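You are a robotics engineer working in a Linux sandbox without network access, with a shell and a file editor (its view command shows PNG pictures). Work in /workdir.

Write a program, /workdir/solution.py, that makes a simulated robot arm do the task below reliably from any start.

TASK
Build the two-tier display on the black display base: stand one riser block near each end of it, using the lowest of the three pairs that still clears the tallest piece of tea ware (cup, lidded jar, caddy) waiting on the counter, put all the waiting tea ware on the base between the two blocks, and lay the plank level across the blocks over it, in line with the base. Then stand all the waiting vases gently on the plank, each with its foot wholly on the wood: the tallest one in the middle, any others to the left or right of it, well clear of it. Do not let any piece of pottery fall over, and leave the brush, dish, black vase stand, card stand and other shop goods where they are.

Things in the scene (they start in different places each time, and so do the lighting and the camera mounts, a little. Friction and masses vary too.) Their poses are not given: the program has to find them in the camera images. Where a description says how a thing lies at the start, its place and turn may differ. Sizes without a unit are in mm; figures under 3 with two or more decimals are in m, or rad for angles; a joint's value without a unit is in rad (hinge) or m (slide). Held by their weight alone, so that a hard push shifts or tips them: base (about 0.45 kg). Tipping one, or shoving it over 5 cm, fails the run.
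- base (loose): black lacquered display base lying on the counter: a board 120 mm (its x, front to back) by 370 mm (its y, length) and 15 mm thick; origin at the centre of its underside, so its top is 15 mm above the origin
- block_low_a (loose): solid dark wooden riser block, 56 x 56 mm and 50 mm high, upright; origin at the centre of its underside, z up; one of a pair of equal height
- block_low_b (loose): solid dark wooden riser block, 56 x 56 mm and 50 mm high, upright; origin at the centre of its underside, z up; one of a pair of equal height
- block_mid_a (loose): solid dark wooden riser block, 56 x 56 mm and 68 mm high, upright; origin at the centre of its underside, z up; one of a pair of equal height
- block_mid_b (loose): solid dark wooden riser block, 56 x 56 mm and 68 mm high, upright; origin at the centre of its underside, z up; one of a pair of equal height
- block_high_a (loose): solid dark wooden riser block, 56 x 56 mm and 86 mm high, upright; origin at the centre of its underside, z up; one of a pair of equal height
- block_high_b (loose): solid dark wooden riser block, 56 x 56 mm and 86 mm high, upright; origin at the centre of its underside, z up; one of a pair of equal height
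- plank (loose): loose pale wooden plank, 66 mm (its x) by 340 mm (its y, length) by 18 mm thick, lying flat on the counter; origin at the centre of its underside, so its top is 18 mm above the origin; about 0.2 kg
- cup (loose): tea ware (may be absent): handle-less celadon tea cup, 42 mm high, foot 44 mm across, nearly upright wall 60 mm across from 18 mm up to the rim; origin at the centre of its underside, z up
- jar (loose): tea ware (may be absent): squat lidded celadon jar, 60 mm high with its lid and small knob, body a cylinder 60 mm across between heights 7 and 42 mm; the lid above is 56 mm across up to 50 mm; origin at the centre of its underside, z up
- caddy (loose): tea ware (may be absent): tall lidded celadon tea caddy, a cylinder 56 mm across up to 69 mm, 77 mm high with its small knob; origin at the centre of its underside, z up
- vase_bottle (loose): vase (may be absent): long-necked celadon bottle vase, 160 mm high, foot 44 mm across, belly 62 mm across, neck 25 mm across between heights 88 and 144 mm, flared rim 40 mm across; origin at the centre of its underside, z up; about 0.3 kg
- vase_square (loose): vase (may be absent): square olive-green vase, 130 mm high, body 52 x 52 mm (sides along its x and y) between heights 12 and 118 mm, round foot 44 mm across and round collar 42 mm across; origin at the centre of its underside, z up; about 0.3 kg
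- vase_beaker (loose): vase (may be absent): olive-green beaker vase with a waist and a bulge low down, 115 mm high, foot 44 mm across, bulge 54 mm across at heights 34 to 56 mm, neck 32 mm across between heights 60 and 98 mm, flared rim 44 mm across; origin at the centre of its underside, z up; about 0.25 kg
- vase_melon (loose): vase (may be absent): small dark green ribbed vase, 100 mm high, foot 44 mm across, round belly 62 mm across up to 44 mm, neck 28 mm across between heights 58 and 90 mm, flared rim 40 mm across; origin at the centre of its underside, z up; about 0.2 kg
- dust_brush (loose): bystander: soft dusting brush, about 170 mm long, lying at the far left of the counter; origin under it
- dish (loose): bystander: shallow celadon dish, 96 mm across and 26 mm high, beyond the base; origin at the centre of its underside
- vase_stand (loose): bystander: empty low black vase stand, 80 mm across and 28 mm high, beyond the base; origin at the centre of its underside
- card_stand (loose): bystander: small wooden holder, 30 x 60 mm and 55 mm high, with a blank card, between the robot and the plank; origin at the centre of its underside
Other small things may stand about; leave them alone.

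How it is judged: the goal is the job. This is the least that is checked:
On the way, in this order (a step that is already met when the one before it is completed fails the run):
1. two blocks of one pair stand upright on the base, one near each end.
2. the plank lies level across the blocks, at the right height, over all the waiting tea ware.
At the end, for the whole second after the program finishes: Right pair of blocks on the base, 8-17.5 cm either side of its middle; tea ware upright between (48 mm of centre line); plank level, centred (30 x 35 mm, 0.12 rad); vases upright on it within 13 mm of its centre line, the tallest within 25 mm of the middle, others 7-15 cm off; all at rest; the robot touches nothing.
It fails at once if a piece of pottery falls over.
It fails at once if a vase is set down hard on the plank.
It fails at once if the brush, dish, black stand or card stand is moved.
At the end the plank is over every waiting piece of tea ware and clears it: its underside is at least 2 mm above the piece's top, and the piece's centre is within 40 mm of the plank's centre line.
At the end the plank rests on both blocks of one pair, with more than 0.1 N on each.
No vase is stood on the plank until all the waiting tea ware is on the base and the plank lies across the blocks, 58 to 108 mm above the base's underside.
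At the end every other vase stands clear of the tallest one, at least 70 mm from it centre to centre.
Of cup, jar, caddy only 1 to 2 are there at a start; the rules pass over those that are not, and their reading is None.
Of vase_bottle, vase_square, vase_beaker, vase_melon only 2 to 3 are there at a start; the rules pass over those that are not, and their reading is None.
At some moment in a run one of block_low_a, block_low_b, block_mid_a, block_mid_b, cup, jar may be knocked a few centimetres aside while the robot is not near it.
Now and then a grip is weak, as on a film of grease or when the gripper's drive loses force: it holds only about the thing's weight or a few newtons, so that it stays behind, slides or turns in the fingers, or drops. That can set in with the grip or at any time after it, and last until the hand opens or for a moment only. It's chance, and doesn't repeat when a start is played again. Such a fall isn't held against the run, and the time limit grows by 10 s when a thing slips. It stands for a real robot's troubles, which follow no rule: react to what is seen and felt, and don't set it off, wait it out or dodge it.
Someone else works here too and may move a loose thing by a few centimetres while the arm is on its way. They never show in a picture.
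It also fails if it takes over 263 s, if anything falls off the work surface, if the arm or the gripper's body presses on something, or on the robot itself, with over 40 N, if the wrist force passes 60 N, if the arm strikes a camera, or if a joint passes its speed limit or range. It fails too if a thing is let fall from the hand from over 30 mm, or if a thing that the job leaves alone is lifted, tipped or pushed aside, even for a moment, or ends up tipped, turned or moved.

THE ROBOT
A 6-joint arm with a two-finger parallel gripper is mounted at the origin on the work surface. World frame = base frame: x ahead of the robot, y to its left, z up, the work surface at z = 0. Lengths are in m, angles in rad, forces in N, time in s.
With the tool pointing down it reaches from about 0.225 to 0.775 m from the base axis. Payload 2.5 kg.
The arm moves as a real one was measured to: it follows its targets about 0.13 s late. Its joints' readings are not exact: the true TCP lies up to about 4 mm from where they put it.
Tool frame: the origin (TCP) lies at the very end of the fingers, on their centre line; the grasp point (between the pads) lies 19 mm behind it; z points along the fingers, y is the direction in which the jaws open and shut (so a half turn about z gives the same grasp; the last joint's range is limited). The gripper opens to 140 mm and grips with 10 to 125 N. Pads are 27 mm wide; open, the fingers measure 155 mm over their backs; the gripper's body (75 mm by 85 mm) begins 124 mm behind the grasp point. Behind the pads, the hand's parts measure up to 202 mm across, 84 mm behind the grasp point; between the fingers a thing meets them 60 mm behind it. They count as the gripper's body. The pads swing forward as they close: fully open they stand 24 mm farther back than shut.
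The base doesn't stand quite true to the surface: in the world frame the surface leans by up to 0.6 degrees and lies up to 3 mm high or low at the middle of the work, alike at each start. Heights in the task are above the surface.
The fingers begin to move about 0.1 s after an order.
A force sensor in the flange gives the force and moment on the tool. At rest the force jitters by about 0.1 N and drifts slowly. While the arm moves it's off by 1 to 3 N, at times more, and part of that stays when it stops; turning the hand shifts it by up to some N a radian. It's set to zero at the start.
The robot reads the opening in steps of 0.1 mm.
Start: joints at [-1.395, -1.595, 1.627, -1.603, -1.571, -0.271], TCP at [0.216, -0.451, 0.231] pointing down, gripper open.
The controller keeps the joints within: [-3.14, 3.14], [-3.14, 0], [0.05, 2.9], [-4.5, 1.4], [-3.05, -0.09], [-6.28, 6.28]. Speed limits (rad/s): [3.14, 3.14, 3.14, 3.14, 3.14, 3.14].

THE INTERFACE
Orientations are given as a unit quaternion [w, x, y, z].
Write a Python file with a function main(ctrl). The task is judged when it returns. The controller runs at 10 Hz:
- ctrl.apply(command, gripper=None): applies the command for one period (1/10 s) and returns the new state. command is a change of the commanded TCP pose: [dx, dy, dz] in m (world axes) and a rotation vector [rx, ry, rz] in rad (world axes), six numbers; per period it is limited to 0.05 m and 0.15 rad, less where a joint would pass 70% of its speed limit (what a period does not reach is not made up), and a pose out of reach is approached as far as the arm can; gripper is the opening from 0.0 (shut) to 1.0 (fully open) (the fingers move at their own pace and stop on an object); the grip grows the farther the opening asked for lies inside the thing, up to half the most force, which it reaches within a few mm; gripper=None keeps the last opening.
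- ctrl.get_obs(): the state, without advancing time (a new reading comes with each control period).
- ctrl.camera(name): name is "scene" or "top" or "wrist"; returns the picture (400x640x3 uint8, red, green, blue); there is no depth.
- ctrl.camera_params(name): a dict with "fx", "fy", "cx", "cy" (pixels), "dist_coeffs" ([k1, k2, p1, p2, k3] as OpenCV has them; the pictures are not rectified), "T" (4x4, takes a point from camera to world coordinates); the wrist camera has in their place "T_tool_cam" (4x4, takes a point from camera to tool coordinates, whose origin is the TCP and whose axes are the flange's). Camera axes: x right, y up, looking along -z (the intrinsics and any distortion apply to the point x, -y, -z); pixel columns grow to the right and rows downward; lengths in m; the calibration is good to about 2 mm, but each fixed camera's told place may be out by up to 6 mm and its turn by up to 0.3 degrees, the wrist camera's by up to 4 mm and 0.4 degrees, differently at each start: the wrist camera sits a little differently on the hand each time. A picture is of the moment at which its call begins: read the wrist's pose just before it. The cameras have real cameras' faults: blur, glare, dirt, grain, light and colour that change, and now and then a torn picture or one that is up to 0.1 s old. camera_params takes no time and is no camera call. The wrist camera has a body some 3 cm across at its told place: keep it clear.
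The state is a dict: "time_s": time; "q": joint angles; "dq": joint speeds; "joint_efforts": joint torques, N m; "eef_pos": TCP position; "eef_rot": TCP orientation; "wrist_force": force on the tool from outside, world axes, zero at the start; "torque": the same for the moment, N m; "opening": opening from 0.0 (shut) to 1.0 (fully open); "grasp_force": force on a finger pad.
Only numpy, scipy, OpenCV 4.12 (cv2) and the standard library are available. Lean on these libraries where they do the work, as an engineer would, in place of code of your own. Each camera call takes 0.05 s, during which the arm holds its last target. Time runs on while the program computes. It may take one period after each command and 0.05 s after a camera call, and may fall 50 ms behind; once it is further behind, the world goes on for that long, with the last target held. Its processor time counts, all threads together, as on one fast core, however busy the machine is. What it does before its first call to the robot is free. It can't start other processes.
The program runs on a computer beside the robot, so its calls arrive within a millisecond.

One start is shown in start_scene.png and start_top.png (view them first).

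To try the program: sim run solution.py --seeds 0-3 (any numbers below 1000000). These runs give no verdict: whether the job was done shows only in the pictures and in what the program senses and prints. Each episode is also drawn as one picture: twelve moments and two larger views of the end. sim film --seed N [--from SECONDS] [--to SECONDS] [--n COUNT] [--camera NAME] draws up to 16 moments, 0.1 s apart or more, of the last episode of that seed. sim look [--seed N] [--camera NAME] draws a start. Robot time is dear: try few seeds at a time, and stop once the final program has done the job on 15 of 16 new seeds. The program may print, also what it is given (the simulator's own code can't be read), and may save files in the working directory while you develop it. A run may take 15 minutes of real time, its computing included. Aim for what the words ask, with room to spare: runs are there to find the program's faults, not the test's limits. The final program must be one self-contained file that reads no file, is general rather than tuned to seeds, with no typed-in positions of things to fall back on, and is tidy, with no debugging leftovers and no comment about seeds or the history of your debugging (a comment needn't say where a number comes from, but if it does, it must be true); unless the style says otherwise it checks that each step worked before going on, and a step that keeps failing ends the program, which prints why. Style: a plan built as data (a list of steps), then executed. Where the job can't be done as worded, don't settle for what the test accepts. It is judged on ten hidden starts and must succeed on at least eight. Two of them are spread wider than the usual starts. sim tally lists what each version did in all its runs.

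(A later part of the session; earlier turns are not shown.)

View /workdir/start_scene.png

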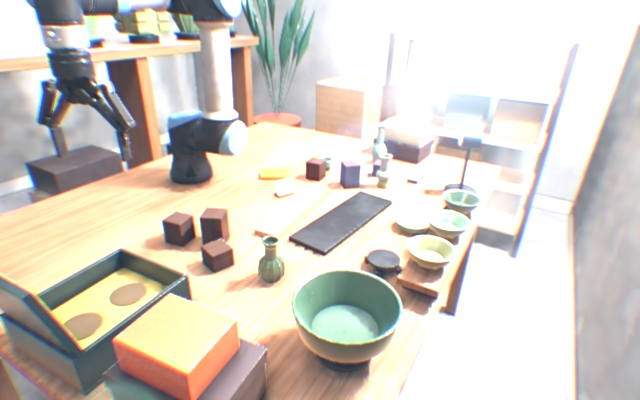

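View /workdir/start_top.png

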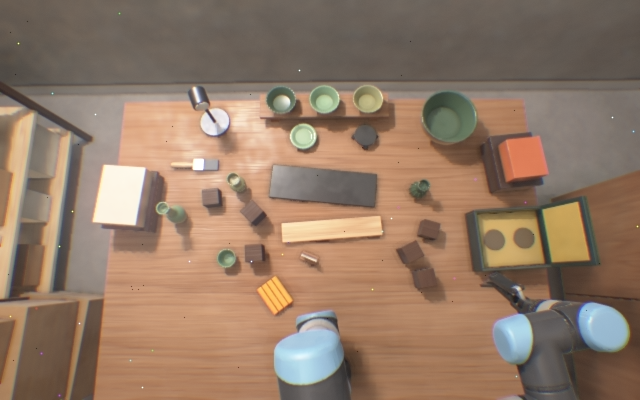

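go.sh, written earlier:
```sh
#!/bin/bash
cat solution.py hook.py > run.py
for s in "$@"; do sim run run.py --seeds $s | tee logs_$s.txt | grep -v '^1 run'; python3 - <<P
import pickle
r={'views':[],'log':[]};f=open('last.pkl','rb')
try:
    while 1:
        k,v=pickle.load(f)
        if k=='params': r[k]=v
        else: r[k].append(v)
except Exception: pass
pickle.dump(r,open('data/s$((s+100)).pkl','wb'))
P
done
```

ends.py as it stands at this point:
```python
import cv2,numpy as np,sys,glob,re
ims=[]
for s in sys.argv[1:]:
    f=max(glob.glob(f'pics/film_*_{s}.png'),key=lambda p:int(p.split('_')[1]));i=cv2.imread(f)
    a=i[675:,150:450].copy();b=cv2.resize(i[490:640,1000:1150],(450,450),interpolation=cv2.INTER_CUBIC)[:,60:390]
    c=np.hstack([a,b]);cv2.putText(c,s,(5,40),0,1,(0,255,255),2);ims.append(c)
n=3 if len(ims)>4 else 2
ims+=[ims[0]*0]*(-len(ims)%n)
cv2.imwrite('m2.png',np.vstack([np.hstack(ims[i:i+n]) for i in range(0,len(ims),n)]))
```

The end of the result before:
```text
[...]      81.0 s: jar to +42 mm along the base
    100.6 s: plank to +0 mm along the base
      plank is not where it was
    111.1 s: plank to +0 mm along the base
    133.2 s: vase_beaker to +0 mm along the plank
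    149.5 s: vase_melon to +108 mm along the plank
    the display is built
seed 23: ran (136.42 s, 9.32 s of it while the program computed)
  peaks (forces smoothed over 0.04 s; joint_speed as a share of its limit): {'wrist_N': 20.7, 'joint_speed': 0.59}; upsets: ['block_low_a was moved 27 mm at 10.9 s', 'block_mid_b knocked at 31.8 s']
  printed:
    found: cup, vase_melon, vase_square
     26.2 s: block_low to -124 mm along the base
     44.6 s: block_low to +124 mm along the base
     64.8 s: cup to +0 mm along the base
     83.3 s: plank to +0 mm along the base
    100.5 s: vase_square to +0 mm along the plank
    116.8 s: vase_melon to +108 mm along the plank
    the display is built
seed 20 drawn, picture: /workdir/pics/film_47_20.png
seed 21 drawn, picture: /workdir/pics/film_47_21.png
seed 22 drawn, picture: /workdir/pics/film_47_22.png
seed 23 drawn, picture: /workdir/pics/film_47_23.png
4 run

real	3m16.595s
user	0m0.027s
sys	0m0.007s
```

```bash
cd /workdir && python3 ends.py 20 21 22 23
```

View /workdir/m2.png

View /workdir/pics/film_47_22.png

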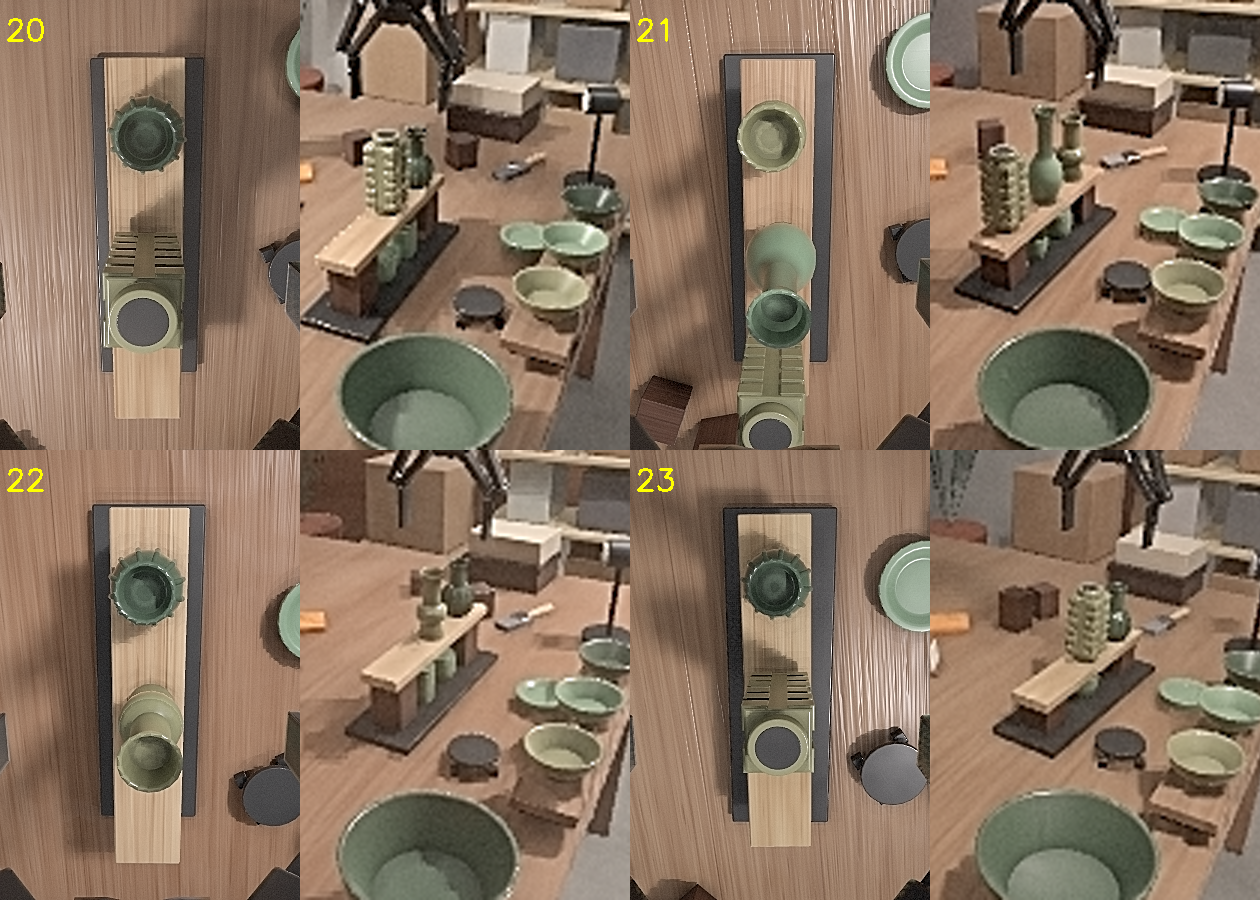

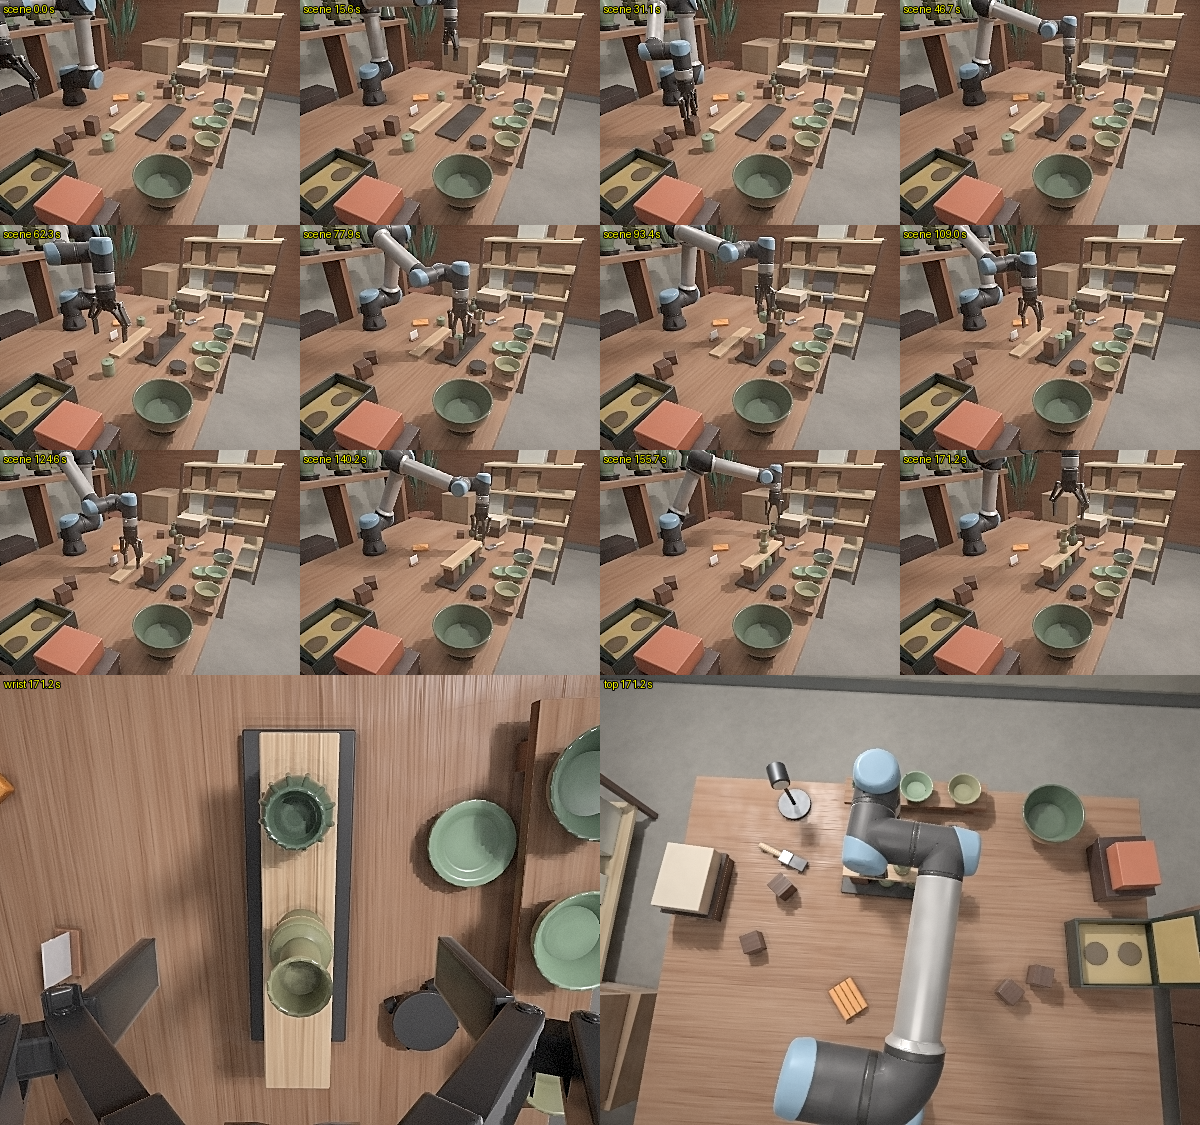

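```bash
cd /workdir && sim run solution.py --seeds 24-27; python3 ends.py 24 25 26 27
cat > tops.py <<'EOF'
import cv2,numpy as np,sys,glob
ims=[]
for s in sys.argv[1:]:
    f=max(glob.glob(f'pics/film_*_{s}.png'),key=lambda p:int(p.split('_')[1]));i=cv2.imread(f)
    c=i[760:1080,640:1180].copy();cv2.putText(c,s,(5,40),0,1,(0,255,255),2);ims.append(c)
n=3 if len(ims)>4 else 2
ims+=[ims[0]*0]*(-len(ims)%n)
cv2.imwrite('m3.png',np.vstack([np.hstack(ims[i:i+n]) for i in range(0,len(ims),n)]))
EOF
python3 tops.py 20 21 22 23 24 25 26 27
```

```text
seed 24: ran (164.01 s, 10.16 s of it while the program computed)
  peaks (forces smoothed over 0.04 s; joint_speed as a share of its limit): {'wrist_N': 13.58, 'joint_speed': 0.54}; upsets: ['block_low_a was moved 35 mm at 4.4 s', 'block_low_b knocked at 28.8 s']
  printed:
    found: caddy, jar, vase_beaker, vase_square
     31.0 s: block_high to -124 mm along the base
     47.9 s: block_high to +124 mm along the base
     65.8 s: caddy to -42 mm along the base
     85.5 s: jar to +42 mm along the base
    104.8 s: block_high to -124 mm along the base
    108.8 s: plank to +0 mm along the base
    126.4 s: vase_square to +0 mm along the plank
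    143.0 s: vase_beaker to +108 mm along the plank
    the display is built
seed 25: ran (155.21 s, 10.96 s of it while the program computed)
  peaks (forces smoothed over 0.04 s; joint_speed as a share of its limit): {'wrist_N': 20.22, 'joint_speed': 0.44}
  printed:
    found: vase_bottle, cup, vase_square
     27.9 s: block_low to -124 mm along the base
     46.6 s: block_low to +124 mm along the base
     64.7 s: cup to +0 mm along the base
     83.7 s: plank to +0 mm along the base
      plank slipped out of the hand
     94.5 s: plank to +0 mm along the base
    117.2 s: vase_bottle to +0 mm along the plank
    135.7 s: vase_square to -108 mm along the plank
    the display is built
seed 26: ran (180.09 s, 10.99 s of it while the program computed)
  peaks (forces smoothed over 0.04 s; joint_speed as a share of its limit): {'wrist_N': 21.63, 'joint_speed': 0.54}; upsets: ['block_low_a knocked at 52.8 s']
  printed:
    found: cup, jar, vase_square, vase_bottle, vase_beaker
     17.9 s: block_mid to -124 mm along the base
     41.5 s: block_mid to +124 mm along the base
     62.0 s: jar to -42 mm along the base
     82.4 s: cup to +42 mm along the base
    102.0 s: plank to +0 mm along the base
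    119.1 s: vase_bottle to +0 mm along the plank
    138.8 s: vase_beaker to -108 mm along the plank
    158.5 s: vase_square to +108 mm along the plank
    the display is built
seed 27: ran (192.92 s, 12.53 s of it while the program computed)
  peaks (forces smoothed over 0.04 s; joint_speed as a share of its limit): {'wrist_N': 20.67, 'joint_speed': 0.54}; upsets: ['block_low_a was moved 32 mm at 12.4 s']
  printed:
    found: caddy, jar, vase_bottle, vase_beaker, vase_melon
     18.1 s: block_high to -124 mm along the base
     42.0 s: block_high to +124 mm along the base
     61.1 s: caddy to -42 mm along the base
     81.2 s: jar to +42 mm along the base
    101.4 s: plank to +0 mm along the base
      plank slipped out of the hand
    111.5 s: plank to +0 mm along the base
    135.5 s: vase_bottle to +0 mm along the plank
    152.1 s: vase_beaker to -108 mm along the plank
    171.7 s: vase_melon to +108 mm along the plank
    the display is built
seed 24 drawn, picture: /workdir/pics/film_51_24.png
seed 25 drawn, picture: /workdir/pics/film_51_25.png
seed 26 drawn, picture: /workdir/pics/film_51_26.png
seed 27 drawn, picture: /workdir/pics/film_51_27.png
4 run
```

View /workdir/m2.png

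View /workdir/m3.png

```bash
cd /workdir && sim tally | tail -3; sim film --seed 25 --from 89 --to 95 --n 12 --camera wrist
```

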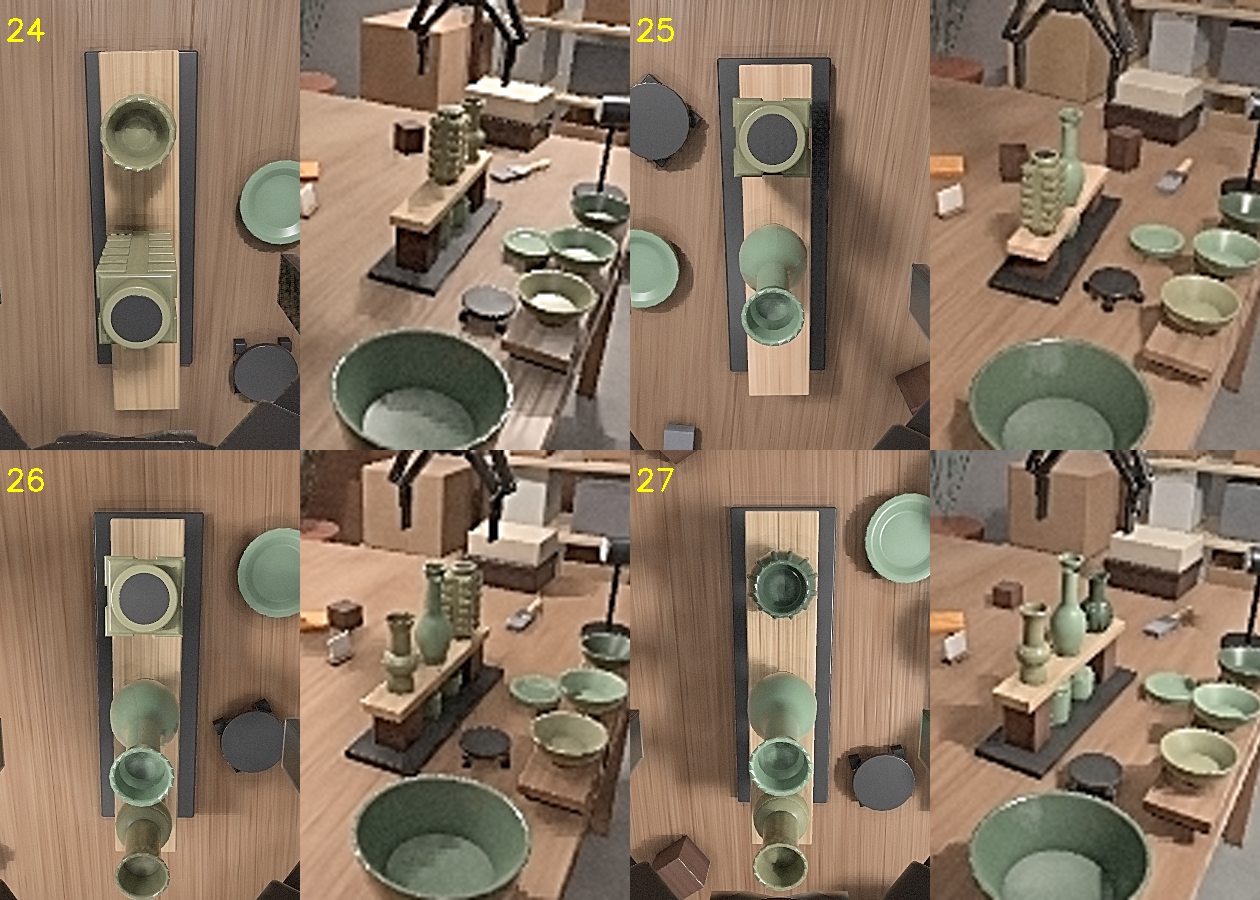

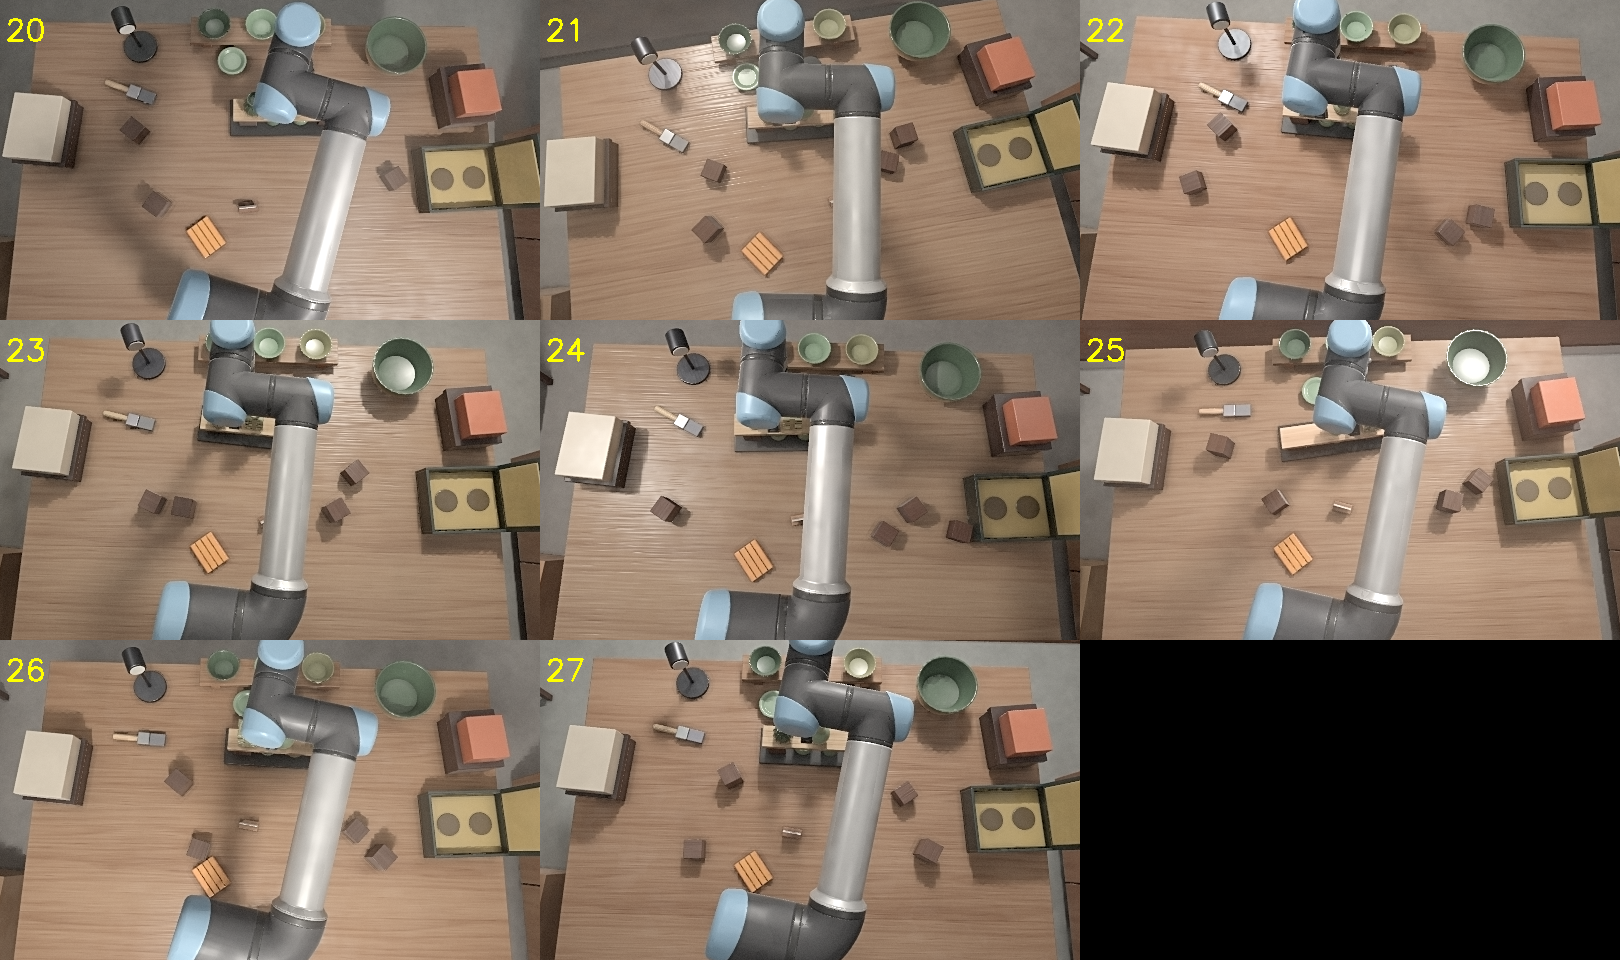

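```text
version 14, run.py: 1 runs, on seeds 16; peak wrist force 24 N, highest fall 19 mm, largest shift of a thing to be left alone 0 mm
version 15, run.py: 2 runs, on seeds 6,9; peak wrist force 16 N, highest fall 0 mm, largest shift of a thing to be left alone 0 mm
version 16, solution.py as it stands: 8 runs, on seeds 20-27; peak wrist force 22 N, highest fall 49 mm, largest shift of a thing to be left alone 0 mm
picture: /workdir/pics/part_1_25.png
```

View /workdir/pics/part_1_25.png

```bash
cd /workdir && sim film --seed 27 --from 108.5 --to 111.6 --n 16 --camera wrist; sim film --seed 25 --from 92.5 --to 94.6 --n 16 --camera scene; cat go.sh hook.py lg.py
```

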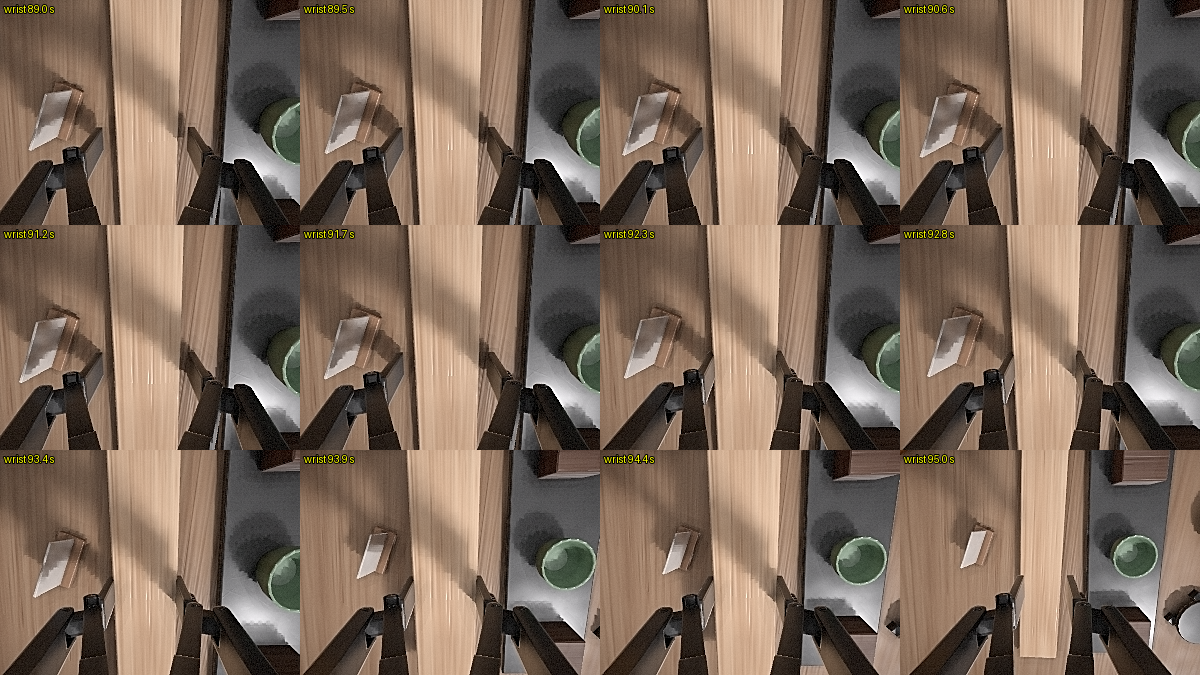

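```text
picture: /workdir/pics/part_2_27.png
picture: /workdir/pics/part_3_25.png
#!/bin/bash
cat solution.py hook.py > run.py; echo "FAULTS.update(${FAULTS:-{\}})" >> run.py
for s in "$@"; do sim run run.py --seeds $s | tee logs_$s.txt | grep -v '^1 run'; python3 - <<P
import pickle,cv2
r={'views':[],'log':[]};f=open('last.pkl','rb')
try:
    while 1:
        k,v=pickle.load(f)
        if k=='params': r[k]=v
        elif k=='views': r[k].append((v[0],cv2.imdecode(v[1],1)))
        else: r[k].append(v)
except Exception: pass
pickle.dump(r,open('data/s$((s+100)).pkl','wb'))
P
done

import pickle,traceback
_main=main
_see=Builder.see
def _s(self,thing,views,**k):
    b=replace(thing);m=_see(self,thing,views,**k)
    if m is None or m>0.0045 or thing.score<0.34: print('       see %.1f'%self.arm.state['time_s'],thing.kind,None if m is None else ('%.2f'%thing.score,np.round((thing.xy-b.xy)*1e3,1),'%.2f'%(thing.yaw-b.yaw),round(thing.level,3)))
    return m
Builder.see=_s
_not=Builder.notice
def _n(self,view,*a):
    b={t:t.xy for t in self.things};m=_not(self,view,*a)
    for t in b:
        if t.xy is not b[t]: print('       noticed %.1f'%self.arm.state['time_s'],t.kind,'%.2f'%t.score,np.round((t.xy-b[t])*1e3))
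    return m
Builder.notice=_n
_ms=Hold.measure_slide
def _m(self,v):
    _ms(self,v)
    if self.slide or self.marks is None: print('       slide',self.slide,self.marks is None)
Hold.measure_slide=_m
_lo=Arm.lower
def _l(self,h,s,l):
    r=_lo(self,h,s,l)
    if r and (l!=2.0 or abs(self.reached[2]-h-0.006)>0.003): print('       touch %.1f limit %.0f at +%.1f tips %.1f'%(self.state['time_s'],l,(self.reached[2]-h)*1e3,(self.reached[2]+setback(self.opening))*1e3))
    return r
Arm.lower=_l
_pk=Builder.pick
def _p(self,t):
    _pk(self,t);a=self.arm
    if a.state['grasp_force']<50 or a.state['grasp_force']>75: print('       grip %.0f open %.1f'%(a.state['grasp_force'],a.opening*1e3))
Builder.pick=_p
_sd=Builder.set_down
OFF=[]
def _d(self,l):
    if OFF and self.hold.thing.kind in BLOCKS:
        d=OFF.pop(0);t=self.hold.thing;xy=t.xy.copy();self.arm.move(self.arm.position+[*turned(d,self.base.yaw),0],speed=.1);print('   MISPLACE',d)
        _sd(self,l);t.xy=xy;return
    t=self.hold.thing;self.check_hold()
    if t.kind in VASES: print('       aim',np.round(self.plank.local(t.xy)*1e3,1))
    _sd(self,l)
Builder.set_down=_d
_rv=Builder.review
def _r(self,p):
    _rv(self,p)
    if p.kind in VASES: print('       ended',np.round(self.plank.local(p.xy)*1e3,1))
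Builder.review=_r
_id=identify
def identify(site,views,o,reach):
    r=_id(site,views,o,reach)
    if reach>.05: print('       inspect',site.kind,'%.2f'%site.score,site.xy,'->',r[0] and (r[0].kind,'%.2f %.2f'%(r[0].score,r[1]),r[0].xy))
    return r
FAULTS={};B=[];ST={'until':0}
_ini=Builder.__init__
def _i(self,c): _ini(self,c);B.append(self)
Builder.__init__=_i
def inject(g):
    b=B[0];h=b.hold;t=b.arm.state['time_s']
    if h and h.thing.kind in FAULTS:
        mode=FAULTS[h.thing.kind][0];d=np.linalg.norm(b.arm.reached[:2]-h.origin.xy)
        if mode=='stay' and h.marks is not None or mode!='stay' and d>mode:
            FAULTS[h.thing.kind].pop(0)
            if not FAULTS[h.thing.kind]: del FAULTS[h.thing.kind]
            ST.update(until=t+(1.2 if mode=='stay' else .3),w=(h.thing.shape.grip_width+.001)/.14);print('   INJECT',h.thing.kind,mode,'%.1f'%t)
    return ST['w'] if t<ST['until'] else g
def main(ctrl):
    np.set_printoptions(precision=3,suppress=True,linewidth=160)
    rec={'params':{'wrist':ctrl.camera_params('wrist')},'views':[],'log':[]}
    f=open('last.pkl','wb');pickle.dump(('params',rec['params']),f)
    class C:
        def __getattr__(s,n): return getattr(ctrl,n)
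        def camera(s,n):
            o=ctrl.get_obs();i=ctrl.camera(n);pickle.dump(('views',(o,cv2.imencode('.jpg',i,[1,98,cv2.IMWRITE_JPEG_SAMPLING_FACTOR,cv2.IMWRITE_JPEG_SAMPLING_FACTOR_444])[1])),f);return i
        def apply(s,c,gripper=None):
            gripper=inject(gripper)
            o=ctrl.apply(c,gripper=gripper);pickle.dump(('log',(o['time_s'],*o['eef_pos'],*o['wrist_force'],o['opening']*140,o['grasp_force'],(gripper or 0)*140,c[2],*o['torque'])),f);f.flush();return o
    try: _main(C())
    except Exception: print(traceback.format_exc())
import pickle,numpy as np,sys
L=np.array(pickle.load(open(f'data/s{int(sys.argv[1])+100}.pkl','rb'))['log'])
for l in L[(L[:,0]>=float(sys.argv[2]))&(L[:,0]<=float(sys.argv[3]))]: print('%.1f z=%.1f dz=%.1f F=%.1f %.1f %.1f open %.1f cmd %.0f grip %.1f T %.2f %.2f'%(l[0],l[3]*1e3,l[10]*1e3,*l[4:7],l[7],l[9],l[8],*l[11:13]))
```

View /workdir/pics/part_2_27.png

View /workdir/pics/part_3_25.png

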